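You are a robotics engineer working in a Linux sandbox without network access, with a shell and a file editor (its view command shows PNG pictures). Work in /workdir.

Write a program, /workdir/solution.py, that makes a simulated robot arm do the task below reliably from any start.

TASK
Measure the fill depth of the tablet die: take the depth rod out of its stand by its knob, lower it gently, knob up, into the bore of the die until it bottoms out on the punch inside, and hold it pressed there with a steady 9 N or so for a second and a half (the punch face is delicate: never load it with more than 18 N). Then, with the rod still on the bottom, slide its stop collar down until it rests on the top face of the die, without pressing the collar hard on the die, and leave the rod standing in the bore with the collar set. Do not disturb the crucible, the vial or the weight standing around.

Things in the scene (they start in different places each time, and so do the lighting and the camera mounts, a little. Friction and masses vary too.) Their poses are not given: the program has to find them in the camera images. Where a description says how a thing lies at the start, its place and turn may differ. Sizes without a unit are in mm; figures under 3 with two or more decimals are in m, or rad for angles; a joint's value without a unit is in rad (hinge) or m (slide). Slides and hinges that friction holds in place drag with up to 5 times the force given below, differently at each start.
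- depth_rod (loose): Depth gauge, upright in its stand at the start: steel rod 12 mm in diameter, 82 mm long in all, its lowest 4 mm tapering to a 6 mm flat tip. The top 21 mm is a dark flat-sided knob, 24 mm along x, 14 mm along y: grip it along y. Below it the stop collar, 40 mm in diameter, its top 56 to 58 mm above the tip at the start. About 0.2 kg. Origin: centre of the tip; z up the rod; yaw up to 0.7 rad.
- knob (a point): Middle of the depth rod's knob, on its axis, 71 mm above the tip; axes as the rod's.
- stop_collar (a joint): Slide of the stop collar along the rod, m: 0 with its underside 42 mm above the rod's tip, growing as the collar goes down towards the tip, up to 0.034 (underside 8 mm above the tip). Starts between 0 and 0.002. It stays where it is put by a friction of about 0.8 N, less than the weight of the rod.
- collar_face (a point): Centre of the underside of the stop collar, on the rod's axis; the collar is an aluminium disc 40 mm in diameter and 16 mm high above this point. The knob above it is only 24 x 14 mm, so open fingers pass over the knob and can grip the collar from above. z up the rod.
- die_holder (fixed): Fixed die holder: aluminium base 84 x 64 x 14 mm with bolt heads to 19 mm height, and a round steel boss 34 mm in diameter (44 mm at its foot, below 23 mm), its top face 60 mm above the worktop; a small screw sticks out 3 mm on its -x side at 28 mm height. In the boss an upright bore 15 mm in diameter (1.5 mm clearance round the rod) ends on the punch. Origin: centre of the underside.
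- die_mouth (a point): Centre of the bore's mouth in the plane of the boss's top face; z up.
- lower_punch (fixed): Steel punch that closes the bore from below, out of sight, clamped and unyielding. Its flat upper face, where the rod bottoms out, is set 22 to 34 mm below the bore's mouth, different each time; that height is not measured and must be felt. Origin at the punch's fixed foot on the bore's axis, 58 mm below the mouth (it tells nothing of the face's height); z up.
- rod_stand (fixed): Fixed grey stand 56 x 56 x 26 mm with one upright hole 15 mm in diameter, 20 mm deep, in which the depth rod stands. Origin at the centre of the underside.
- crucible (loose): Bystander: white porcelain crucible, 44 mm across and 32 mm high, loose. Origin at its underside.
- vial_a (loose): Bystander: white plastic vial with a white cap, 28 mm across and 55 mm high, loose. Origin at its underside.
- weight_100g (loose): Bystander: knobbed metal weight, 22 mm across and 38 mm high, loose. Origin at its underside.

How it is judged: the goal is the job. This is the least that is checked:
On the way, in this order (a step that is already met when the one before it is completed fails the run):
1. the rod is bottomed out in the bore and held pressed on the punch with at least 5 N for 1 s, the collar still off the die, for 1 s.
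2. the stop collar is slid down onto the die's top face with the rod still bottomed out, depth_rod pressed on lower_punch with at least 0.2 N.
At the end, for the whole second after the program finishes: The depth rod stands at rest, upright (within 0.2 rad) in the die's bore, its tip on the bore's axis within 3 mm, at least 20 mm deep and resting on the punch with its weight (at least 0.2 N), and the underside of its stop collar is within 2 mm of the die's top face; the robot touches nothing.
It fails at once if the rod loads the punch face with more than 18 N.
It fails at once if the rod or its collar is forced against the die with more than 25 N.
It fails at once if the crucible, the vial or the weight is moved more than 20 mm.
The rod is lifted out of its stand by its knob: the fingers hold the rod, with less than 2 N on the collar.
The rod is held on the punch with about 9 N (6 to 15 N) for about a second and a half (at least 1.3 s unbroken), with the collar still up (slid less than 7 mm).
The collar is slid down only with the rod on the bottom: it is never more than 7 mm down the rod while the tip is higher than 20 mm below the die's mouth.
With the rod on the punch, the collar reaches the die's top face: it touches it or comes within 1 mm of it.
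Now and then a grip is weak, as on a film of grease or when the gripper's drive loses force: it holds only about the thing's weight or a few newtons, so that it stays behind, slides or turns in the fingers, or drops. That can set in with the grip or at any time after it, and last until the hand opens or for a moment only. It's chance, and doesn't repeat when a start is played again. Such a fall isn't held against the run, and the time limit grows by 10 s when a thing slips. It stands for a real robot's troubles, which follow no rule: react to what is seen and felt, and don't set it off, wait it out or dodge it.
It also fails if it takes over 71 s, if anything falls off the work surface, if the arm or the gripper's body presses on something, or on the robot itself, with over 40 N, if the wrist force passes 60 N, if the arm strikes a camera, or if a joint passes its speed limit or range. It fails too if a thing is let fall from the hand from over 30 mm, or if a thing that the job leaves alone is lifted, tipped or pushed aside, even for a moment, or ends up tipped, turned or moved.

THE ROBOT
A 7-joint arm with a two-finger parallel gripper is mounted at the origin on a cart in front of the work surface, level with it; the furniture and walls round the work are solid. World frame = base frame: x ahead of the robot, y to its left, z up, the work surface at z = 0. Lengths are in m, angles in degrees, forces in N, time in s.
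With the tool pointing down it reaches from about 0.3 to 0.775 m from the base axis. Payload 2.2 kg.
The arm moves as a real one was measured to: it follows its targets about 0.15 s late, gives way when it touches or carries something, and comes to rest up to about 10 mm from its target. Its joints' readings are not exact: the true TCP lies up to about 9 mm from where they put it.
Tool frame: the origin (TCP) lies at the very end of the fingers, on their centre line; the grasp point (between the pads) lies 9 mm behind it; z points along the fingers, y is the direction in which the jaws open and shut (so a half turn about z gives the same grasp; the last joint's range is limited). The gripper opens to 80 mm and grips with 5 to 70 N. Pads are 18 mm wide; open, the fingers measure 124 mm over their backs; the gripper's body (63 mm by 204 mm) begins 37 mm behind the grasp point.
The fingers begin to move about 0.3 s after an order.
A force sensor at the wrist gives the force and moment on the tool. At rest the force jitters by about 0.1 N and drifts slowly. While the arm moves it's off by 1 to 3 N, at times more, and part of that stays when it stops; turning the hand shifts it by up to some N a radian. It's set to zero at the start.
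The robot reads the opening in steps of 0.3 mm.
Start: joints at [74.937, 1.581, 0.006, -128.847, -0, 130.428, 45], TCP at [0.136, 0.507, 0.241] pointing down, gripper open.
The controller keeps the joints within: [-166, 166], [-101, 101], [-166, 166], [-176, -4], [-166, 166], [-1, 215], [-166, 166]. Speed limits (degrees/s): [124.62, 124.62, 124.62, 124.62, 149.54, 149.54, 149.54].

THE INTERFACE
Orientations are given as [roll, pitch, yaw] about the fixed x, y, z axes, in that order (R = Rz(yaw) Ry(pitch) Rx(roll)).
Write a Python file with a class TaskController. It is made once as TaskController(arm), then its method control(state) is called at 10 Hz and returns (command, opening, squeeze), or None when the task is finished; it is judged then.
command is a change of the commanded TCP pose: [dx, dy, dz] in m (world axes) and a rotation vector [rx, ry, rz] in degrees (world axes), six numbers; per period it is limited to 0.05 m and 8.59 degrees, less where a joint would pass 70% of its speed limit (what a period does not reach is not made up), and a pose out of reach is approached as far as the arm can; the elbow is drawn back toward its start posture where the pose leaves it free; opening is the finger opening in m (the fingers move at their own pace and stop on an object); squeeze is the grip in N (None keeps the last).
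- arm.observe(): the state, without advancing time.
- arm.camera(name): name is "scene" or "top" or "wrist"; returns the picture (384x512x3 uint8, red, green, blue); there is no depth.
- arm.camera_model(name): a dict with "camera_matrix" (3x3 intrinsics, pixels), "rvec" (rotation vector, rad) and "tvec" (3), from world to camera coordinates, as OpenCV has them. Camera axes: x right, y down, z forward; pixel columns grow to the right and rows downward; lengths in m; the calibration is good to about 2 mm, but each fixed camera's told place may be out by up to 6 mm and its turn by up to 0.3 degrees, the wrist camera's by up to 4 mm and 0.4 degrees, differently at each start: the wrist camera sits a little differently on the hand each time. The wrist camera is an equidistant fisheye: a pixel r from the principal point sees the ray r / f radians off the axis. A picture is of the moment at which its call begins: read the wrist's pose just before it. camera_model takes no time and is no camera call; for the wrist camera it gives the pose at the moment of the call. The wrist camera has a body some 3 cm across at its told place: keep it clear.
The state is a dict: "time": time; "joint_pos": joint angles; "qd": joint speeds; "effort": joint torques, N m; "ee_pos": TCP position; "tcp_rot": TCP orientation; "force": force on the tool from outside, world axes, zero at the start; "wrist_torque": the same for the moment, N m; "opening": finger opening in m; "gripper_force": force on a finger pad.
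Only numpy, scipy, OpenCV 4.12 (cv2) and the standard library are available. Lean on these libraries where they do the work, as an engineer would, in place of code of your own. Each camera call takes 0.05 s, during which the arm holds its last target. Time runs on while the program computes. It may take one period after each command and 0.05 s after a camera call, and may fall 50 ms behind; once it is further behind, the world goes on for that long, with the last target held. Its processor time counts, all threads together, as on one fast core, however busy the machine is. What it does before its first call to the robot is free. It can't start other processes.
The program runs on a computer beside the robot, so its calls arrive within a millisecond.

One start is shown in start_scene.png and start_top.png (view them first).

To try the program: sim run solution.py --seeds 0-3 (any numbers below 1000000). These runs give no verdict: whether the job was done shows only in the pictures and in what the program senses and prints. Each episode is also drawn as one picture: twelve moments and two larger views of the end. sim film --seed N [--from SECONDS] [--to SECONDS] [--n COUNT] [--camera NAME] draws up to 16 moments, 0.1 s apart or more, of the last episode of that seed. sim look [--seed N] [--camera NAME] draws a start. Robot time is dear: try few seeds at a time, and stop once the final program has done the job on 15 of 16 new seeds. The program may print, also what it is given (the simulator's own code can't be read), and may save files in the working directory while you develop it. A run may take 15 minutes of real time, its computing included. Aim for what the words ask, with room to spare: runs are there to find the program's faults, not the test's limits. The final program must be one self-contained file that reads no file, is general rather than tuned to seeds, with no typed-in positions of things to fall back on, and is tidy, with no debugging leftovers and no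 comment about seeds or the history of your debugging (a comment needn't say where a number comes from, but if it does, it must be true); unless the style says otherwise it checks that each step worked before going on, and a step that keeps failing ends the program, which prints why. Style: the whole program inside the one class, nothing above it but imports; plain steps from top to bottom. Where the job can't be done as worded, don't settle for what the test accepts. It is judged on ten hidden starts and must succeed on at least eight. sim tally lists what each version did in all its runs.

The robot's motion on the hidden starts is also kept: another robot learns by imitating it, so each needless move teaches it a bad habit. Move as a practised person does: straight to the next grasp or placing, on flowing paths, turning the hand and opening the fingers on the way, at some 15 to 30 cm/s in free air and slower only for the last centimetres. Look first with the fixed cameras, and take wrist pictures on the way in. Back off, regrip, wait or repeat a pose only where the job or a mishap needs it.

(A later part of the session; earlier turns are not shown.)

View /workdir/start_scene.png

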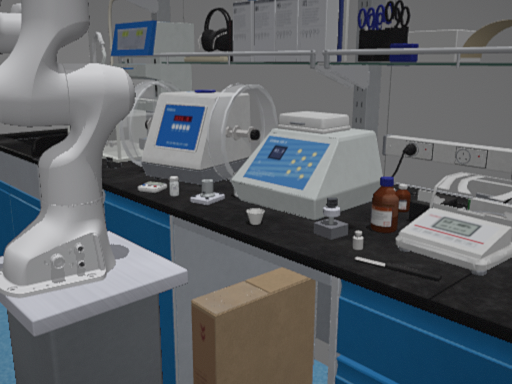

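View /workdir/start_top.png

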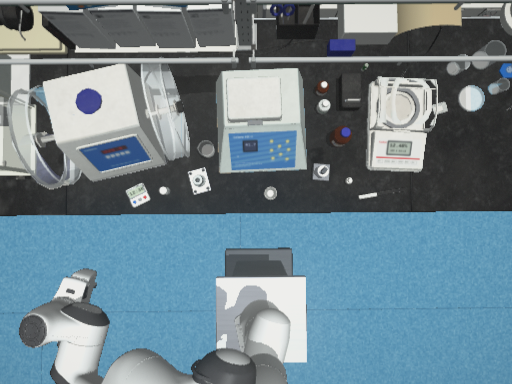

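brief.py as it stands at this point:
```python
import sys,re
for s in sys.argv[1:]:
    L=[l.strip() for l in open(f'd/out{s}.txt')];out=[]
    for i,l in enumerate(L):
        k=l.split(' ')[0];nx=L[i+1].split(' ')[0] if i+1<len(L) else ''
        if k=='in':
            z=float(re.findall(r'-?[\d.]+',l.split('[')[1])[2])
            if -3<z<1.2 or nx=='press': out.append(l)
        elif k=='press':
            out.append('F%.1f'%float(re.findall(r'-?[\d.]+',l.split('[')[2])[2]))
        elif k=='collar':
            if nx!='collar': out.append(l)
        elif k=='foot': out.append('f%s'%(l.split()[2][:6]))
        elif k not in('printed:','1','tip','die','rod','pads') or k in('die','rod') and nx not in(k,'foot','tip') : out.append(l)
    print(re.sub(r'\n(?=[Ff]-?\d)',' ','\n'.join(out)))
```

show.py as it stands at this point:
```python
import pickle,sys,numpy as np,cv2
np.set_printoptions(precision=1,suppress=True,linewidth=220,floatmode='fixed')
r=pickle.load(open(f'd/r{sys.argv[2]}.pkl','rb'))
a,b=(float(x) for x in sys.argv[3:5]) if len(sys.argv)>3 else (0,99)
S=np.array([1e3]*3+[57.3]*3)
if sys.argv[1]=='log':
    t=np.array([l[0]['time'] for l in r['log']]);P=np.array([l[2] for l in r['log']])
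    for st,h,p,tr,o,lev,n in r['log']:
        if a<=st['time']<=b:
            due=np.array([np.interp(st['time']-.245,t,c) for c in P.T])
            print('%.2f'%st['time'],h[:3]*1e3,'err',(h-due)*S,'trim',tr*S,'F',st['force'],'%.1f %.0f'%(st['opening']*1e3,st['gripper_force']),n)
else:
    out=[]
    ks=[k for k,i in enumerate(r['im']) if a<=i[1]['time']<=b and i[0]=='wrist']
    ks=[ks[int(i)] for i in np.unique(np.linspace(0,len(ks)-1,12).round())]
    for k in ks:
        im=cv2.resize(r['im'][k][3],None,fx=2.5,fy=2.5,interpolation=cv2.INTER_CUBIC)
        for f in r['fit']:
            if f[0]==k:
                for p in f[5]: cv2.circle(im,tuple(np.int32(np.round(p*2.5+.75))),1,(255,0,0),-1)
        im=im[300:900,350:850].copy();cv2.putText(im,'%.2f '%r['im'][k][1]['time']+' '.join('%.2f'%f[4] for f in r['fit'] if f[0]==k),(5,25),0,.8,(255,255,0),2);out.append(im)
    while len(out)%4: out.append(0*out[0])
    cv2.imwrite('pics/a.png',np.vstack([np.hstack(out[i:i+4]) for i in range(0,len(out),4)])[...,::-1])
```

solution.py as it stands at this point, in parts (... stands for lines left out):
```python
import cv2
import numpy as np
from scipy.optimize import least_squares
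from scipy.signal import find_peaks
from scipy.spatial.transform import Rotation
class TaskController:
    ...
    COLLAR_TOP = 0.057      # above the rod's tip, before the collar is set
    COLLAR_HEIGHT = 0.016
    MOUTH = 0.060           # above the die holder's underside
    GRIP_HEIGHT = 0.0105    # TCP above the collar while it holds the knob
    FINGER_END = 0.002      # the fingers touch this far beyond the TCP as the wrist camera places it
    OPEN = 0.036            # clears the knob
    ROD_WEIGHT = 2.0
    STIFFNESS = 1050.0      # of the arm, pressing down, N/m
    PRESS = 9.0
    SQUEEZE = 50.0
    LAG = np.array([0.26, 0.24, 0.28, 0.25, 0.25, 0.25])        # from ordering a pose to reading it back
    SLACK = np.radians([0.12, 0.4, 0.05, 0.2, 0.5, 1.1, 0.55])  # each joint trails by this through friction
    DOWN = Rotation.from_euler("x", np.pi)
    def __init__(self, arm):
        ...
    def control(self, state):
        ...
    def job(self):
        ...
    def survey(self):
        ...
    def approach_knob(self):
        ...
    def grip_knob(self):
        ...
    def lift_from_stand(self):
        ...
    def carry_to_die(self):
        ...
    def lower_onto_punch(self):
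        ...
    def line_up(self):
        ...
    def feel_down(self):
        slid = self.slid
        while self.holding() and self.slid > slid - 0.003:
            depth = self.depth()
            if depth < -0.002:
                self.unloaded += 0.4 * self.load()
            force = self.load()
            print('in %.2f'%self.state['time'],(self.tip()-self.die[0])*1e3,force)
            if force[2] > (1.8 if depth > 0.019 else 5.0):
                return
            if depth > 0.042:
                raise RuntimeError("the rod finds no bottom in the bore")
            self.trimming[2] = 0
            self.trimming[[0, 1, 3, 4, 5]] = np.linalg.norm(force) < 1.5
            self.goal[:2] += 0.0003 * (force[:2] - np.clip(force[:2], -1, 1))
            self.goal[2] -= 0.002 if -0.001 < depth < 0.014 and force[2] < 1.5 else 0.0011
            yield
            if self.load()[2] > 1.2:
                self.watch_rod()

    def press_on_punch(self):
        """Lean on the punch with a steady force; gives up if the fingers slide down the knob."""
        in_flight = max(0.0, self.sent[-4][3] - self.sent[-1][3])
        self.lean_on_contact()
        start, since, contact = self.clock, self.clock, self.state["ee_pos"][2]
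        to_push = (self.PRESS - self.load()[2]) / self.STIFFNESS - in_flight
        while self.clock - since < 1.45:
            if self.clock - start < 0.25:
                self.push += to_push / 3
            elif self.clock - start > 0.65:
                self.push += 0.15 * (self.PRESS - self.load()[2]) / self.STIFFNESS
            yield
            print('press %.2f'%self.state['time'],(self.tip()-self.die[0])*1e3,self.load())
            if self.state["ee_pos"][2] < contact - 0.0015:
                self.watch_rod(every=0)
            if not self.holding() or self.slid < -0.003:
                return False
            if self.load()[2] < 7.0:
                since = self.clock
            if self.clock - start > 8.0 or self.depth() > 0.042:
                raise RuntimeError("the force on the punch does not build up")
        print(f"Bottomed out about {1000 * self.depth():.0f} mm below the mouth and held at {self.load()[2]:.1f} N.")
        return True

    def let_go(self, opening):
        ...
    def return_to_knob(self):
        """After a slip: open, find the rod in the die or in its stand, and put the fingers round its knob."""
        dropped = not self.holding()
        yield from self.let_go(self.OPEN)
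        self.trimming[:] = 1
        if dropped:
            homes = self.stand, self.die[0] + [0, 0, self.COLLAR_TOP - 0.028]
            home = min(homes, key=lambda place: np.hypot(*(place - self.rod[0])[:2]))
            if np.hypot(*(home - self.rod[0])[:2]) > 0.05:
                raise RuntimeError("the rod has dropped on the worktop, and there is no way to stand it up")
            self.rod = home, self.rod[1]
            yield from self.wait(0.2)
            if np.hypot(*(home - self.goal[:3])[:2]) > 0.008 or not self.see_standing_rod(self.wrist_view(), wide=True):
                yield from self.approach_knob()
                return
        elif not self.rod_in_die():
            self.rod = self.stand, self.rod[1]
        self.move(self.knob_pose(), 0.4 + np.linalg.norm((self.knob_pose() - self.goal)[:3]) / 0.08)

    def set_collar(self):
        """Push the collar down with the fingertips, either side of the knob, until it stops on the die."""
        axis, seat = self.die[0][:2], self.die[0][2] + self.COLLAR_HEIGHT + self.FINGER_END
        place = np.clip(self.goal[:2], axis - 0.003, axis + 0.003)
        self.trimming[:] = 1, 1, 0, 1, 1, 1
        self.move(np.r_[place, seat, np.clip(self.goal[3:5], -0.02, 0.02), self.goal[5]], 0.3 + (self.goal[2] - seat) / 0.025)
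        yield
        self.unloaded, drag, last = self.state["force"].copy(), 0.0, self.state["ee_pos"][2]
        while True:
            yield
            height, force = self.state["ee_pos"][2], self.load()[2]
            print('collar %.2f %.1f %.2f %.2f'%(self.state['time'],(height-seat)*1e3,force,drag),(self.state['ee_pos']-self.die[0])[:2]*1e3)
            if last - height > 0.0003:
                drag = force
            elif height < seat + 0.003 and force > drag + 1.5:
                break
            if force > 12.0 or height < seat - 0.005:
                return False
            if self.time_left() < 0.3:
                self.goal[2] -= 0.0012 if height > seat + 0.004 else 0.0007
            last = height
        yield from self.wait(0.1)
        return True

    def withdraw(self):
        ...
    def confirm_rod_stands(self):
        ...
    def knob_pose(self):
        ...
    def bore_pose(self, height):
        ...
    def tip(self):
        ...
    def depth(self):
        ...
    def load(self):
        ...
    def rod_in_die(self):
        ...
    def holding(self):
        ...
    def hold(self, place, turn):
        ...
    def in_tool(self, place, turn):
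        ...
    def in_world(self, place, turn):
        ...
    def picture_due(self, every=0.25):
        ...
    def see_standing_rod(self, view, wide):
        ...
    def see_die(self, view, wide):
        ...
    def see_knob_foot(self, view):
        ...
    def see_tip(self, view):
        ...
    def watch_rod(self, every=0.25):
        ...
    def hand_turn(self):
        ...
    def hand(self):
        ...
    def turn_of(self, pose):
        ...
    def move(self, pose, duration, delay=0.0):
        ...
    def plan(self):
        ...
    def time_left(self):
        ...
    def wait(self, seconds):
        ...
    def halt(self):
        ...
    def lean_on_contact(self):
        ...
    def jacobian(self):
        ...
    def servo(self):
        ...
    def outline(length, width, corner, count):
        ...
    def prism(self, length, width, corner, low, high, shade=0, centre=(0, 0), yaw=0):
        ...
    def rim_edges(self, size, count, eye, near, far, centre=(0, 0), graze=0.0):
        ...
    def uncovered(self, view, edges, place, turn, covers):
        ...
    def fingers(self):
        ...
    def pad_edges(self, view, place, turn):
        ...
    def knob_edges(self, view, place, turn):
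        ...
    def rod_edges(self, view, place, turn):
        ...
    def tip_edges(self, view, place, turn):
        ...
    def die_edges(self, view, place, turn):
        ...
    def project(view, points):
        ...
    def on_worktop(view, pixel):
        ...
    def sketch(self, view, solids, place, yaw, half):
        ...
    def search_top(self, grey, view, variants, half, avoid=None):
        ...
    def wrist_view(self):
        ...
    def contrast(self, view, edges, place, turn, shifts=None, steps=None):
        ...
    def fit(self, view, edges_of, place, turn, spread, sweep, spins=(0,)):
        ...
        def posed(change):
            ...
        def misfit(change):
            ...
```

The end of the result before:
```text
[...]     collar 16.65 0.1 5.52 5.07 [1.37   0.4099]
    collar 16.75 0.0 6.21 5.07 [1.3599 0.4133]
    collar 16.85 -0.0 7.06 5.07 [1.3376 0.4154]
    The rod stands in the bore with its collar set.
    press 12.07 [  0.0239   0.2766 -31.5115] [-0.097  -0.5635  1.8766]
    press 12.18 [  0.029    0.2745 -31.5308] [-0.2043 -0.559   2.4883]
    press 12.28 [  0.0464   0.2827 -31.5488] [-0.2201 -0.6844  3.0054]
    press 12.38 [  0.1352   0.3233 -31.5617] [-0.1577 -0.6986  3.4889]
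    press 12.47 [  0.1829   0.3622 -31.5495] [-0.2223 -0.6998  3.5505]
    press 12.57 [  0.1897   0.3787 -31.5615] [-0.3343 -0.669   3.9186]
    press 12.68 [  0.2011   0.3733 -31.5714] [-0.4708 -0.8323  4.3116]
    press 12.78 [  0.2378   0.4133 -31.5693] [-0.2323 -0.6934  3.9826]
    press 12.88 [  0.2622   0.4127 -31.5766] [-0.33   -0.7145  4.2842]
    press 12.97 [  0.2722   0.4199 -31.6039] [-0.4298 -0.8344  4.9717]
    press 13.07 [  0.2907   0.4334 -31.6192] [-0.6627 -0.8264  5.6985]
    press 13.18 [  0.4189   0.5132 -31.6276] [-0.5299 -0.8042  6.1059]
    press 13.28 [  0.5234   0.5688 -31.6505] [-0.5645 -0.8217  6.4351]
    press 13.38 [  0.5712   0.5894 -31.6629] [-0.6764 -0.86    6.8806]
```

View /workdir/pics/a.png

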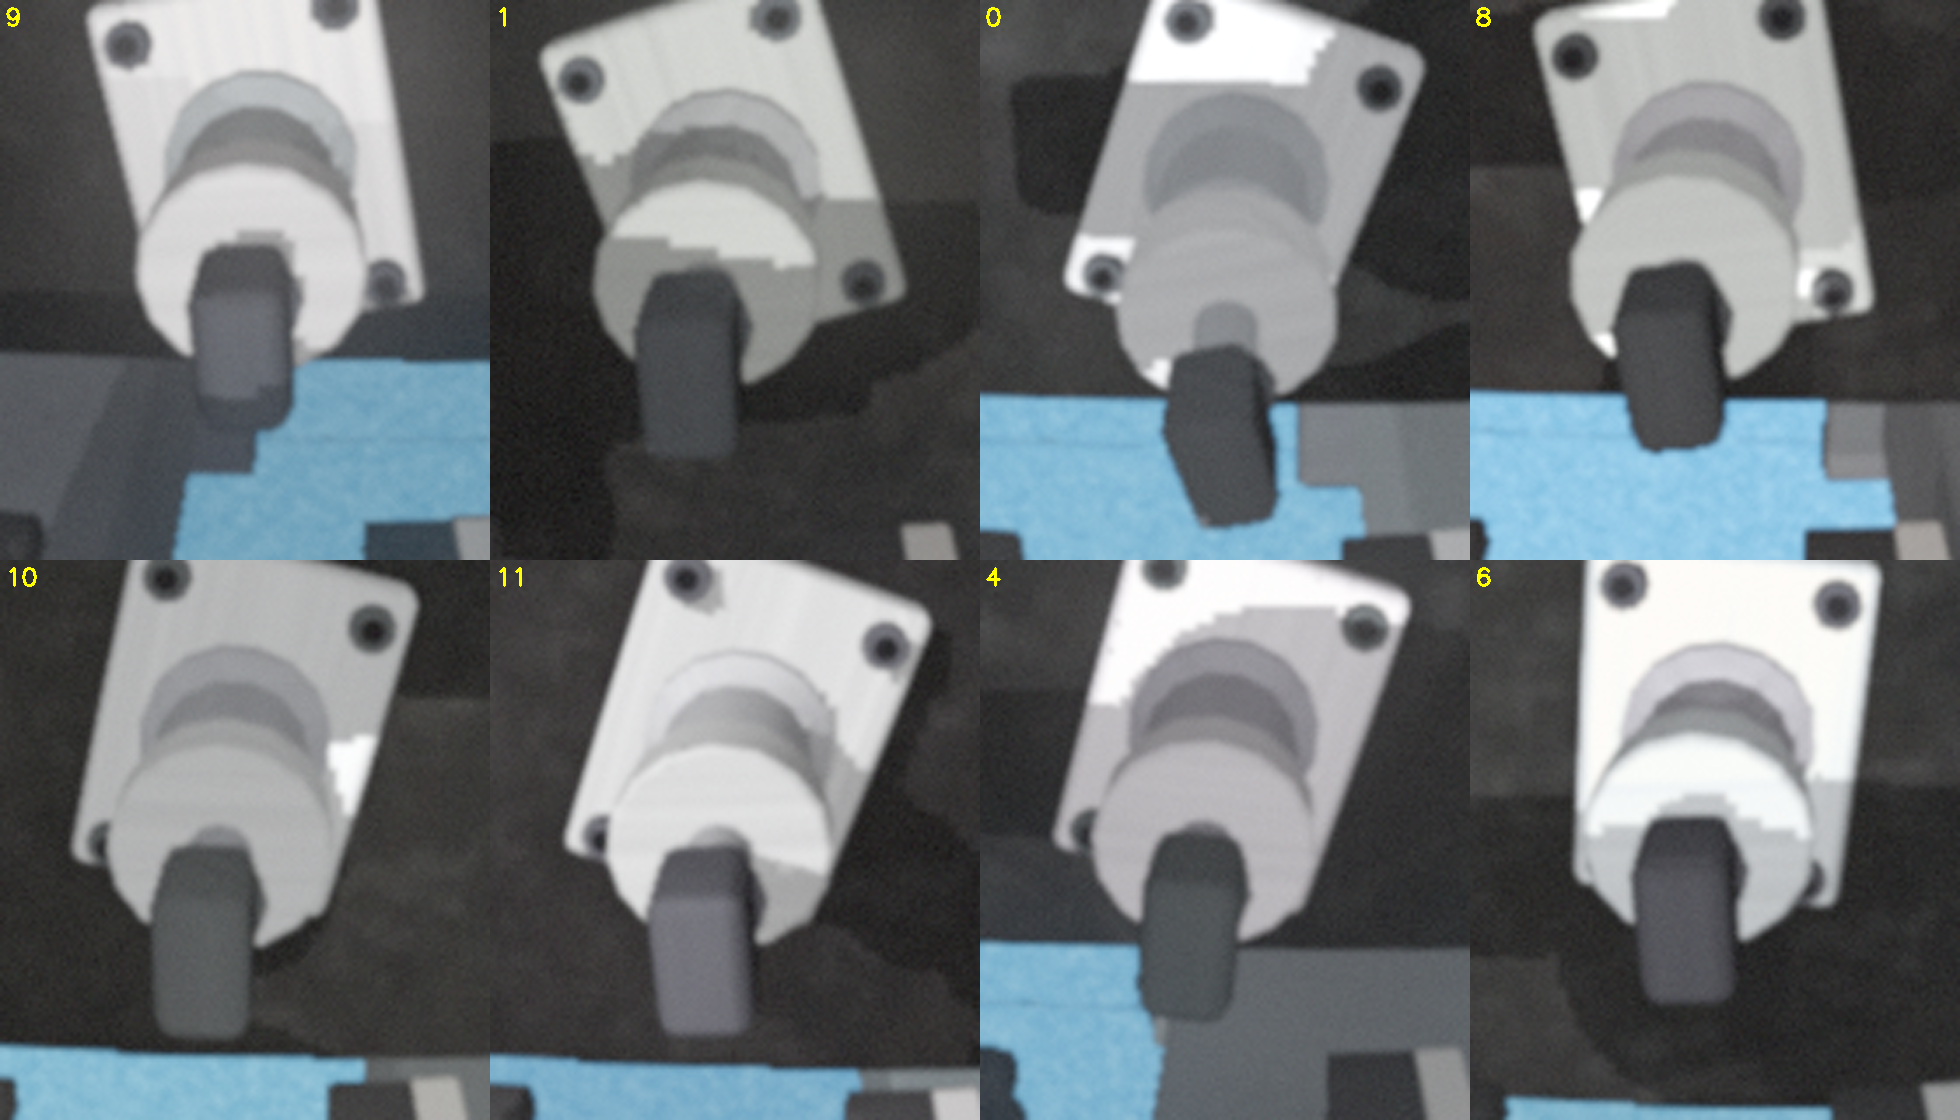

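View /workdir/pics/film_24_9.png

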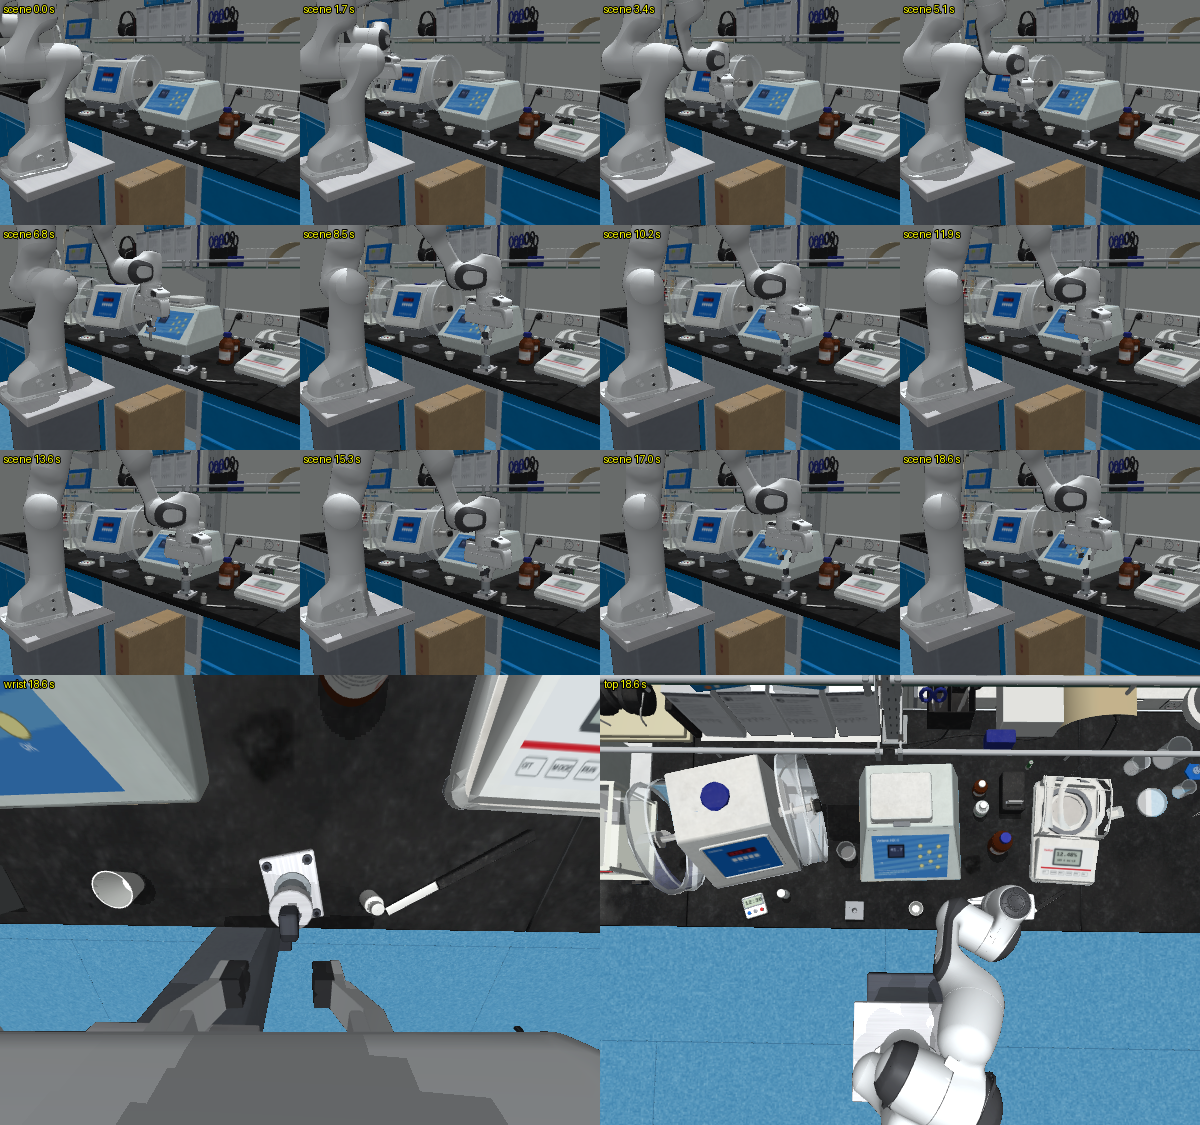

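```bash
cd /workdir; python3 - <<'E'
s=open('solution.py').read()
def rep(a,b,n=1):
    global s
    assert s.count(a)>=1,a
    s=s.replace(a,b)
rep("drag, last = self.state[\"force\"].copy(), 0.0,","drags, last = self.state[\"force\"].copy(), [0.0],")
rep("force,drag),","force,drags[-1]),")
rep('''                drag = force
            elif height < seat + 0.003 and force > drag + 1.5:
                break
''','''                drags.append(force)
            elif height < seat + 0.003 and force > np.median(drags[-3:]) + 2.0 or height < seat + 0.005 and force > 7.5:
                break
''')
rep("        yield from self.wait(0.1)\n        return True","        yield from self.wait(0.2)\n        return True")
rep("(self.PRESS - self.load()[2]) / self.STIFFNESS - in_flight","(self.PRESS - min(self.load()[2], 2.2)) / self.STIFFNESS - in_flight")
rep("self.push += 0.15 *","self.push += 0.18 *")
rep("0.002 if -0.001 < depth < 0.014 and force[2] < 1.5 else 0.0011","0.0022 if -0.002 < depth < 0.012 and force[2] < 1.5 else 0.001")
open('solution.py','w').write(s)
E
cat > inject.txt <<'E'

Logged = TaskController
class TaskController(Logged):
    fired = None; over = False
    def control(s, st):
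        r = super().control(st)
        if r is None: return r
        c, op, sq = r; where = s.rec['log'][-1][-1]
        if s.fired is None and where and (TRIGGER): s.fired = s.clock; print('inject', st['time'])
        if s.fired is not None and op > 0.01: s.over = True
        if s.fired is not None and not s.over and (HOLD): op = LOOSE
        return c, op, sq
E
cat > inj.sh <<'E'
#!/bin/bash
cat solution.py wrap.txt inject.txt | python3 -c "import sys;print(sys.stdin.read().replace('TRIGGER',sys.argv[1]).replace('HOLD',sys.argv[2]).replace('LOOSE',sys.argv[3]))" "$2" "$3" "$4" > fault.py
rm -f d/last.pkl; sim run fault.py --seeds $1-$1 > d/out$1.txt; mv d/last.pkl d/r$1.pkl; python3 brief.py $1
E
chmod +x inj.sh
./inj.sh 12 "s.opening==0 and st['opening']<0.025" "True" 0.0148
./inj.sh 13 "'feel_down' in where and s.depth()>0.003" "s.clock-s.fired<0.25" 0.016
./inj.sh 14 "'carry' in where and np.hypot(*(s.tip()-s.stand)[:2])>0.04" "s.clock-s.fired<0.25" 0.016
```

```text
seed 12: ran (21.35 s, 0.1 s of it while the program computed)
peaks (forces smoothed over 0.04 s; joint_speed as a share of its limit): {'wrist_N': 7.19, 'joint_speed': 0.24}
rod 3.20 [0.4977 0.2014 0.0653] [ 0.2067  0.1371 -3.3356] 0.80
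inject 4.35 f0.0032 f0.0118
The grip did not hold at 5.0 s; taking the rod again. f-0.000 f-0.000 f-0.000 f-0.000 f-0.000 f-0.000 f-0.000 f-0.000 f-0.000 f-0.000
die 10.60 [ 0.4381 -0.1616  0.0627] [ -0.4473  -0.157  -13.4856] 0.90 [-0.0003 -0.0003  0.0104]
in 11.15 [0.7563 0.1161 0.4645] [-0.0507  0.1374 -0.2553]
in 11.25 [ 0.8745  0.1248 -0.5894] [-0.0983 -0.0598  0.0251]
in 11.35 [ 0.7103  0.0879 -2.4925] [-0.1522  0.209   0.0262] f-0.000
in 13.75 [  0.2291   0.5089 -33.6154] [-0.2189  0.3873  2.875 ] F2.3 F3.5 F4.6 F5.6 F5.7 F5.9 F6.1 F6.3 F6.0 F6.8 F7.3 F7.6 F7.8 F8.2 F8.3 F8.3 F8.5 F8.7 F8.9 F9.0 F9.1 F9.2 F9.2 F9.3 F9.4
Bottomed out about 34 mm below the mouth and held at 9.4 N.
collar 18.60 -0.8 5.18 3.97 [ 1.7769 -1.6109]
final [-2.1062  0.4111 22.855 ] 0.48717948717948717
The rod stands in the bore with its collar set.
seed 12 drawn, picture: /workdir/pics/film_27_12.png
seed 13: ran (18.77 s, 0.12 s of it while the program computed)
peaks (forces smoothed over 0.04 s; joint_speed as a share of its limit): {'wrist_N': 7.94, 'joint_speed': 0.17} f0.0058 f0.0058 f0.0058 f0.0058 f0.0058 f0.0058 f0.0058 f0.0058 f0.0058
die 7.77 [ 0.4503 -0.0166  0.062 ] [ -0.5555  -0.9726 -10.0988] 0.91 [-0.002  -0.001   0.0119]
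in 8.82 [-0.8682  0.1328  0.6353] [-0.2219 -0.3534 -0.0241]
in 8.92 [-0.7783  0.1201 -0.7905] [-0.4164 -0.0444 -0.0681]
in 9.02 [-0.7053  0.1501 -2.7593] [ 0.1989 -0.0874  0.0398]
inject 9.1167 f0.0222
in 9.52 [  0.4913   0.0089 -29.7513] [-0.0291 -0.3048  1.9875] F2.0 f0.0276 F2.1 f0.0266 F2.2 f0.0258
The grip did not hold at 10.0 s; taking the rod again. f0.0046
in 12.17 [  2.855    2.1608 -34.1239] [-0.5141 -0.3886  2.1604] F2.6 F4.5 F6.7 F8.6 F8.6 F8.8 F9.0 F9.2 F9.2 F9.3 F9.4 F9.3 F9.4 F9.5 F9.8 F9.7 F9.7 F9.7
Bottomed out about 34 mm below the mouth and held at 9.7 N.
collar 16.02 0.6 6.15 4.87 [4.0857 2.8732]
final [ 1.0964  2.892  21.5642] 0.6410256410256411
The rod stands in the bore with its collar set.
seed 13 drawn, picture: /workdir/pics/film_28_13.png
seed 14: ran (8.58 s, 0.18 s of it while the program computed)
peaks (forces smoothed over 0.04 s; joint_speed as a share of its limit): {'wrist_N': 3.47, 'joint_speed': 0.32} f0.0032 f0.0032 f0.0032 f0.0032
inject 5.9833
fNone
The grip did not hold at 6.8 s; taking the rod again.
Stopped: the rod has dropped on the worktop, and there is no way to stand it up
seed 14 drawn, picture: /workdir/pics/film_29_14.png
```

```bash
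cd /workdir; grep -v "^ *in " d/out12.txt | head -24; python3 show.py log 12 4.2 8;  sed -n '/inject/,$p' d/out13.txt | head -30; python3 show.py log 13 9 12.5; sim film --seed 14 --from 5.9 --to 8.5 --n 12 --camera wrist
```

View /workdir/pics/film_29_14.png

```text
seed 12: ran (21.35 s, 0.1 s of it while the program computed)
  peaks (forces smoothed over 0.04 s; joint_speed as a share of its limit): {'wrist_N': 7.19, 'joint_speed': 0.24}
  printed:
    pads [ 0.0015 -0.0008 -0.0033] 1.0
    rod 2.50 [0.4979 0.201  0.0656] [ 0.1649  0.0507 -3.0826] 0.76
    rod 2.85 [0.4979 0.2012 0.0655] [ 0.2482  0.0879 -2.7688] 0.79
    rod 3.20 [0.4977 0.2014 0.0653] [ 0.2067  0.1371 -3.3356] 0.80
    inject 4.35
    foot 4.45 0.0032000000000000396
    foot 5.00 0.011800000000000064
    The grip did not hold at 5.0 s; taking the rod again.
    foot 6.85 -0.0003999999999999698
    foot 7.40 -0.0003999999999999698
    foot 7.85 -0.0003999999999999698
    tip 7.85 [-0.7041 -0.9478 68.6992] [-0.1499  0.     68.6996] 1.00 119 124
    foot 8.30 -0.0003999999999999698
    tip 8.30 [-0.3208 -0.9537 68.6995] [-0.1499  0.     68.6996] 0.83 119 118
    foot 8.75 -0.0003999999999999698
    tip 8.75 [-0.2014 -1.1615 68.6992] [-0.1499  0.     68.6996] 1.00 43 115
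    foot 9.20 -0.0003999999999999698
    tip 9.20 [-0.1467 -1.1827 68.6993] [-0.1499  0.     68.6996] 1.00 44 116
    foot 9.55 -0.0003999999999999698
    tip 9.55 [-0.1485 -1.3408 68.69  ] [-0.1467 -1.1825 68.6901] 1.00 41 115
    die 9.55 [ 0.4367 -0.1621  0.0604] [ -0.2179  -0.4205 -13.6283] 0.88 [0.0098 0.0611 0.0284]
4.25 [498.6 202.3  76.3] err [0.9 1.0 0.5 0.4 0.1 0.3] trim [ 0.9  1.6 -0.4  0.4 -0.0 -0.3] F [-0.2  0.6 -0.1] 29.7 0 grip_knob
4.35 [498.5 202.5  76.2] err [0.8 1.1 0.4 0.5 0.1 0.3] trim [ 0.9  1.6 -0.4  0.4 -0.0 -0.3] F [-0.2  0.4 -0.2] 20.3 0 grip_knob
4.45 [498.5 202.5  76.1] err [0.8 1.2 0.3 0.6 0.2 0.3] trim [ 0.1  0.4  1.1 -0.2 -0.2 -0.6] F [-0.5  0.3  0.5] 13.6 50 lift_from_stand
4.60 [498.6 202.5  76.1] err [0.9 1.1 0.2 0.6 0.2 0.2] trim [ 0.1  0.4  1.1 -0.2 -0.2 -0.6] F [-1.0 -0.1  2.2] 13.6 50 lift_from_stand
4.70 [498.8 202.8  76.2] err [ 0.3  0.3 -1.7  0.1 -0.0 -0.1] trim [-0.1  0.2  1.1 -0.2 -0.2 -0.5] F [-0.3  0.2 -0.1] 14.5 0 lift_from_stand
4.80 [499.3 203.8  77.2] err [ 0.8  1.3 -3.4  0.0 -0.1 -0.1] trim [-0.5 -0.4  1.1 -0.2 -0.1 -0.5] F [-0.4  0.2 -0.7] 14.8 0 lift_from_stand
4.90 [499.3 204.6  80.0] err [ 0.8  2.1 -4.8 -0.1 -0.2 -0.1] trim [-0.8 -1.0  1.1 -0.2 -0.1 -0.5] F [-0.5  0.3 -0.6] 14.8 0 lift_from_stand
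5.00 [499.1 204.7  87.3] err [ 0.6  2.2 -2.7 -0.2 -0.1 -0.1] trim [-0.9 -1.8  1.1 -0.1 -0.1 -0.4] F [ 0.0  0.1 -0.3] 14.8 0 return_to_knob/let_go
5.15 [499.3 204.2  92.2] err [ 0.8  1.7 -4.3 -0.2  0.0 -0.2] trim [-1.2 -2.3  1.1 -0.0 -0.1 -0.4] F [-0.3  0.8  0.5] 14.8 0 return_to_knob/let_go
5.25 [499.0 203.3  94.3] err [ 0.5  0.8 -2.2 -0.1  0.1 -0.2] trim [-1.3 -2.4  1.1  0.0 -0.1 -0.3] F [-0.1  0.4  0.5] 14.8 0 return_to_knob/let_go
5.35 [498.0 202.2  93.6] err [-0.5 -0.3 -2.9 -0.2  0.2 -0.2] trim [-0.9 -2.1  1.1  0.1 -0.2 -0.2] F [-0.2  0.2 -0.2] 14.8 0 return_to_knob/let_go
5.45 [497.2 201.7  92.9] err [-1.3 -0.8 -3.6 -0.2  0.4 -0.2] trim [-0.4 -1.8  2.9  0.1 -0.3 -0.2] F [-0.3  0.1 -0.2] 20.9 0 grip_knob
5.55 [497.0 201.8  92.7] err [-1.5 -0.7 -3.8 -0.2  0.4 -0.1] trim [-0.0 -1.7  3.9  0.2 -0.5 -0.2] F [-0.3  0.4  0.1] 30.6 0 grip_knob
5.65 [497.0 201.8  92.6] err [-1.5 -0.7 -3.1 -0.2  0.4  0.0] trim [ 0.4 -1.5  4.5  0.2 -0.6 -0.2] F [-0.2  0.3 -0.2] 35.5 0 grip_knob
5.75 [497.2 201.3  92.6] err [-1.2 -1.0 -0.8 -0.2  0.4  0.0] trim [ 0.7 -1.1  4.8  0.2 -0.7 -0.2] F [-0.1  0.3  0.0] 36.1 0 grip_knob
5.85 [497.0 200.7  91.8] err [-1.3 -1.4  2.2 -0.1  0.2  0.0] trim [ 1.0 -0.6  4.2  0.3 -0.7 -0.3] F [ 0.1 -0.1  0.6] 36.1 0 grip_knob
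5.95 [496.1 200.3  89.1] err [-2.0 -1.5  4.2 -0.0  0.2  0.0] trim [ 1.8 -0.2  3.3  0.3 -0.7 -0.3] F [0.1 0.2 0.3] 36.1 0 grip_knob
6.05 [495.4 200.3  84.8] err [-2.4 -1.3  4.1 -0.0  0.1  0.0] trim [ 2.5  0.1  2.7  0.3 -0.8 -0.3] F [-0.0  0.5  0.0] 36.1 0 grip_knob
6.15 [495.2 200.5  80.0] err [-2.5 -0.9  2.6 -0.0  0.0  0.0] trim [ 3.2  0.3  2.5  0.3 -0.8 -0.3] F [-0.6 -0.1  0.1] 36.1 0 grip_knob
6.25 [495.3 200.3  76.7] err [-2.4 -1.0  0.7 -0.1 -0.1  0.0] trim [ 3.8  0.7  2.6  0.3 -0.7 -0.3] F [-0.7 -0.0 -0.1] 36.1 0 grip_knob
6.35 [495.6 200.3  75.8] err [-2.1 -1.0  0.1 -0.0 -0.2  0.0] trim [ 4.4  1.0  2.6  0.3 -0.7 -0.3] F [-0.3 -0.2 -0.1] 36.1 0 grip_knob
6.45 [496.2 200.6  76.3] err [-1.4 -0.8  0.5  0.0 -0.2  0.0] trim [ 4.6  1.1  2.4  0.3 -0.6 -0.3] F [ 0.1 -0.2 -0.4] 36.1 0 grip_knob
6.55 [496.9 201.0  76.7] err [-0.8 -0.4  0.9  0.1 -0.3  0.0] trim [ 4.7  1.2  2.0  0.2 -0.5 -0.3] F [-0.4 -0.1 -0.2] 36.1 0 grip_knob
6.65 [497.4 201.2  77.0] err [-0.3 -0.1  1.3  0.1 -0.3  0.0] trim [ 4.7  1.2  1.7  0.2 -0.4 -0.3] F [-0.2 -0.4  0.5] 29.7 0 grip_knob
6.75 [497.6 201.3  77.1] err [-0.0 -0.0  1.4  0.1 -0.3  0.0] trim [ 4.7  1.2  1.7  0.2 -0.4 -0.3] F [-0.1 -0.1  0.5] 20.3 0 grip_knob
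6.85 [497.8 201.5  77.0] err [ 0.2  0.2  1.2  0.1 -0.3  0.0] trim [ 4.6  1.0  2.4  0.1 -0.0 -0.3] F [-0.5 -0.4  1.5] 13.6 50 lift_from_stand
7.00 [497.9 201.6  77.0] err [ 0.2  0.2  1.1  0.1 -0.3  0.0] trim [ 4.6  1.0  2.4  0.1 -0.0 -0.3] F [-0.9 -0.4  1.5] 13.6 50 lift_from_stand
7.10 [498.2 201.9  77.2] err [ 0.4  0.3 -1.5  0.0 -0.0  0.0] trim [ 4.4  0.8  2.4  0.0 -0.0 -0.3] F [-0.3 -0.2 -2.1] 13.6 50 lift_from_stand
7.20 [498.1 202.0  77.4] err [ 0.4  0.4 -4.0 -0.0  0.1  0.0] trim [ 4.4  0.7  2.4  0.1 -0.1 -0.3] F [-0.7 -0.4 -2.6] 13.6 50 lift_from_stand
7.30 [498.6 202.1  78.9] err [ 0.9  0.5 -6.7 -0.1  0.3  0.0] trim [ 4.2  0.6  2.4  0.1 -0.2 -0.3] F [-1.1 -1.0 -3.0] 13.6 50 lift_from_stand
7.40 [499.4 201.8  85.2] err [ 1.6  0.2 -5.7 -0.2  0.4  0.0] trim [ 3.7  0.6  5.4  0.2 -0.3 -0.3] F [-0.7 -1.1 -2.7] 13.6 50 carry_to_die
7.55 [499.5 201.8  90.3] err [ 1.7  0.2 -7.3 -0.2  0.5 -0.0] trim [ 3.4  0.6  6.5  0.2 -0.5 -0.3] F [-0.8 -1.3 -3.0] 13.6 50 carry_to_die
7.65 [500.0 202.2  95.0] err [ 2.2  0.6 -6.9 -0.1  0.4 -0.0] trim [ 2.8  0.3  6.8  0.2 -0.6 -0.3] F [-0.5 -0.2 -2.7] 13.6 50 carry_to_die
7.75 [501.3 204.0 102.2] err [ 3.6  2.4 -4.5  0.1 -0.0  0.0] trim [ 1.4 -0.8  6.8  0.1 -0.5 -0.3] F [-0.2  0.5 -2.7] 13.6 50 carry_to_die
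7.85 [502.2 203.9 116.9] err [ 4.5  2.7  2.7  0.2 -0.2  0.1] trim [-0.1 -2.0  6.6  0.1 -0.5 -0.4] F [-0.1  0.7 -2.7] 13.6 50 carry_to_die
8.00 [502.2 199.1 127.4] err [ 5.5  3.7 -2.8  0.1 -0.1 -0.2] trim [-0.9 -2.6  6.5  0.1 -0.4 -0.3] F [ 0.2  0.7 -2.1] 13.6 50 carry_to_die
    inject 9.1167
    in 9.22 [-0.5873  0.114  -7.4843] [-0.1481 -0.0051 -0.1241]
    in 9.32 [-0.3854  0.0651 -9.722 ] [-0.2553 -0.3672 -0.1835]
    in 9.42 [ -0.187    0.0229 -11.8799] [-0.0972  0.0298 -0.1642]
    foot 9.52 0.02220000000000009
    in 9.52 [  0.4913   0.0089 -29.7513] [-0.0291 -0.3048  1.9875]
    press 9.67 [  1.1681  -0.0089 -31.3061] [ 0.108  -0.0541  1.9793]
    foot 9.67 0.027600000000000107
    press 9.82 [  1.2518  -0.0421 -37.5146] [-0.0282 -0.2701  2.0654]
    foot 9.82 0.0266000000000001
    press 9.97 [  1.506    0.0512 -36.4132] [ 0.1186 -0.0951  2.1682]
    foot 9.97 0.025800000000000097
    The grip did not hold at 10.0 s; taking the rod again.
    rod 10.72 [ 0.453  -0.0146  0.0849] [-0.0792  0.073  -6.7452] 0.51
    foot 12.17 0.004600000000000045
    in 12.17 [  2.855    2.1608 -34.1239] [-0.5141 -0.3886  2.1604]
    press 12.32 [  2.84     2.1632 -34.1457] [-0.5498 -0.3795  2.581 ]
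    press 12.42 [  2.7873   2.174  -34.2226] [-0.5457 -0.3414  4.5242]
    press 12.52 [  2.8484   2.1739 -34.3081] [-1.0044 -0.4332  6.7263]
    press 12.62 [  2.9533   2.1565 -34.3578] [-1.5116 -0.4299  8.5674]
    press 12.72 [  2.9572   2.1528 -34.3647] [-1.5904 -0.4691  8.6331]
    press 12.82 [  2.9683   2.1671 -34.3641] [-1.7185 -0.5807  8.7808]
    press 12.92 [  2.9773   2.1726 -34.3664] [-1.7038 -0.472   8.9902]
    press 13.02 [  2.9767   2.162  -34.3729] [-1.7586 -0.5915  9.1695]
    press 13.12 [  2.99     2.1759 -34.3666] [-1.7451 -0.6242  9.179 ]
    press 13.22 [  2.9848   2.1675 -34.3769] [-1.9356 -0.7571  9.2565]
    press 13.32 [  3.0019   2.1733 -34.3688] [-1.9096 -0.7043  9.3922]
    press 13.42 [  2.9935   2.182  -34.3814] [-1.8565 -0.8134  9.2981]
    press 13.52 [  3.009    2.1846 -34.3777] [-1.8324 -0.7773  9.4194]
    press 13.62 [  3.0017   2.184  -34.384 ] [-1.9076 -0.8676  9.5491]
9.02 [450.1 -15.6 127.6] err [-0.7  0.1  1.7  0.0 -0.0  0.0] trim [ 5.5  0.0  4.1  0.5 -0.6  0.3] F [ 0.8  0.4 -1.9] 13.6 50 lower_onto_punch/feel_down
9.12 [450.2 -15.6 125.3] err [-0.7  0.1  1.5  0.0 -0.0  0.0] trim [ 5.7 -0.0  4.1  0.5 -0.6  0.3] F [ 0.4  0.1 -1.6] 13.6 50 lower_onto_punch/feel_down
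9.22 [450.3 -15.6 122.9] err [-0.6  0.1  1.3 -0.0  0.0  0.0] trim [ 5.9 -0.1  4.1  0.5 -0.6  0.3] F [ 0.5  0.5 -2.0] 13.6 50 lower_onto_punch/feel_down
9.32 [450.5 -15.7 120.6] err [-0.4  0.1  1.3 -0.0  0.0  0.0] trim [ 5.9 -0.1  4.1  0.5 -0.7  0.3] F [ 0.4  0.1 -2.1] 13.6 50 lower_onto_punch/feel_down
9.42 [450.7 -15.7 118.5] err [-0.2  0.0  1.3 -0.0  0.0  0.0] trim [ 5.9 -0.1  4.1  0.5 -0.7  0.3] F [ 0.5  0.5 -2.1] 13.6 50 lower_onto_punch/feel_down
9.52 [451.7 -15.7 116.6] err [ 0.8  0.0  1.6  0.0 -0.1  0.0] trim [ 5.9 -0.1  4.1  0.5 -0.7  0.3] F [0.6 0.2 0.1] 15.8 0 press_on_punch
9.67 [451.9 -15.8 115.0] err [ 1.0 -0.1  3.0  0.0 -0.2 -0.0] trim [ 5.9 -0.1  4.1  0.5 -0.7  0.3] F [0.7 0.4 0.1] 16.1 0 press_on_punch
9.82 [452.1 -15.8 114.7] err [ 1.2 -0.1 -2.3  0.0 -0.2 -0.0] trim [ 5.9 -0.1  4.1  0.5 -0.7  0.3] F [0.6 0.2 0.1] 9.7 0 press_on_punch
9.97 [452.3 -15.8 114.8] err [ 1.4 -0.0 -2.2  0.1 -0.2 -0.0] trim [ 5.9 -0.1  4.1  0.5 -0.7  0.3] F [0.8 0.4 0.2] 0.6 0 return_to_knob/let_go
10.12 [452.3 -15.8 114.8] err [ 1.4  0.0 -2.2  0.1 -0.2 -0.0] trim [ 5.9 -0.1  4.1  0.5 -0.7  0.3] F [0.6 0.5 0.2] 0.6 0 return_to_knob/let_go
10.22 [453.0 -15.8 115.2] err [ 2.1  0.0 -1.8  0.1 -0.3 -0.0] trim [ 5.9 -0.1  4.1  0.5 -0.7  0.3] F [ 0.9  0.5 -0.1] 0.6 0 return_to_knob/let_go
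10.32 [454.2 -15.8 116.0] err [ 3.3 -0.0 -1.0  0.1 -0.4 -0.0] trim [ 5.9 -0.1  4.1  0.5 -0.7  0.3] F [0.4 0.5 0.1] 0.6 0 return_to_knob/let_go
10.42 [454.8 -15.8 116.4] err [ 4.0 -0.0 -0.6  0.1 -0.5 -0.0] trim [ 5.9 -0.1  4.1  0.5 -0.7  0.3] F [0.5 0.4 0.2] 6.7 0 return_to_knob/let_go
10.52 [455.0 -15.7 116.5] err [ 4.1  0.0 -0.5  0.1 -0.5 -0.0] trim [ 3.9 -0.1  4.4  0.4 -0.4  0.3] F [0.5 0.4 0.2] 16.1 0 return_to_knob/wait
10.62 [455.0 -15.7 116.4] err [ 4.1  0.1 -0.6  0.1 -0.5 -0.0] trim [ 2.9 -0.1  4.5  0.4 -0.3  0.3] F [0.4 0.4 0.1] 26.1 0 return_to_knob/wait
10.72 [455.0 -15.6 116.4] err [ 4.1  0.1 -0.6  0.2 -0.5 -0.0] trim [ 1.4 -0.2  4.7  0.3 -0.1  0.3] F [ 0.6  0.4 -0.0] 34.2 0 grip_knob
10.87 [455.0 -15.6 116.4] err [ 4.1  0.2 -0.5  0.2 -0.5 -0.0] trim [ 0.2 -0.2  4.9  0.3  0.1  0.3] F [0.4 0.5 0.0] 36.1 0 grip_knob
10.97 [454.9 -15.9 116.4] err [ 3.9 -0.2  0.8  0.2 -0.5  0.3] trim [-0.9 -0.1  4.8  0.2  0.2  0.3] F [0.8 0.6 0.1] 36.1 0 grip_knob
11.07 [453.6 -16.0 115.6] err [ 2.4 -0.4  2.2  0.2 -0.3  0.5] trim [-1.2  0.0  4.5  0.2  0.2  0.1] F [0.5 0.5 0.3] 36.1 0 grip_knob
11.17 [451.1 -15.2 113.6] err [-0.5  0.2  3.6  0.2  0.1  0.6] trim [-0.5 -0.1  3.9  0.1  0.1 -0.1] F [ 0.6  0.0 -0.1] 36.1 0 grip_knob
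11.27 [448.9 -14.1 110.3] err [-3.2  1.1  5.0  0.2  0.6  0.8] trim [ 0.7 -0.6  3.0  0.1 -0.1 -0.3] F [0.8 0.4 0.9] 36.1 0 grip_knob
11.37 [448.7 -13.6 105.9] err [-3.8  1.3  5.1  0.1  0.7  0.8] trim [ 1.8 -1.0  2.1  0.0 -0.4 -0.5] F [1.0 0.2 0.2] 36.1 0 grip_knob
11.47 [449.4 -13.9 101.0] err [-3.5  0.8  3.6  0.1  0.6  0.5] trim [ 2.6 -1.1  1.6  0.0 -0.5 -0.6] F [0.7 0.7 0.3] 36.1 0 grip_knob
11.57 [450.1 -14.3  97.1] err [-2.8  0.3  1.4 -0.0  0.4  0.2] trim [ 3.3 -1.1  1.6  0.1 -0.6 -0.6] F [ 0.3  0.4 -0.5] 36.1 0 grip_knob
11.67 [450.9 -14.6  95.3] err [-2.1  0.0 -0.1 -0.1  0.2 -0.2] trim [ 3.7 -1.1  1.9  0.1 -0.6 -0.5] F [ 0.6  0.0 -0.5] 36.1 0 grip_knob
11.77 [451.6 -14.7  95.3] err [-1.4 -0.1 -0.1 -0.1 -0.0 -0.4] trim [ 4.0 -1.0  1.8  0.1 -0.6 -0.3] F [0.5 0.4 0.0] 36.1 0 grip_knob
11.87 [452.4 -14.8  95.8] err [-0.6 -0.2  0.3 -0.1 -0.1 -0.4] trim [ 4.0 -0.9  1.6  0.1 -0.5 -0.2] F [ 0.7  0.3 -0.0] 36.1 0 grip_knob
11.97 [452.9 -14.7  96.0] err [-0.1 -0.1  0.6 -0.0 -0.2 -0.4] trim [ 4.0 -0.9  1.4  0.1 -0.5 -0.1] F [ 0.8  0.2 -0.1] 29.7 0 grip_knob
12.07 [453.0 -14.6  96.1] err [ 0.0  0.0  0.7 -0.0 -0.2 -0.4] trim [ 4.0 -0.9  1.4  0.1 -0.5 -0.1] F [ 0.8  0.6 -0.1] 20.3 0 grip_knob
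12.17 [453.1 -14.5  96.1] err [ 0.0  0.1  0.7  0.0 -0.2 -0.4] trim [ 4.0 -0.9  1.4  0.1 -0.5 -0.1] F [0.3 0.2 0.0] 13.6 50 press_on_punch
12.32 [453.1 -14.5  96.1] err [ 0.0  0.1  0.6  0.0 -0.2 -0.4] trim [ 4.0 -0.9  1.4  0.1 -0.5 -0.1] F [0.2 0.2 0.4] 13.6 50 press_on_punch
12.42 [453.0 -14.5  96.0] err [-0.0  0.1 -0.1  0.1 -0.2 -0.4] trim [ 4.0 -0.9  1.4  0.1 -0.5 -0.1] F [0.2 0.2 2.4] 13.6 50 press_on_punch
picture: /workdir/pics/part_1_14.png
```

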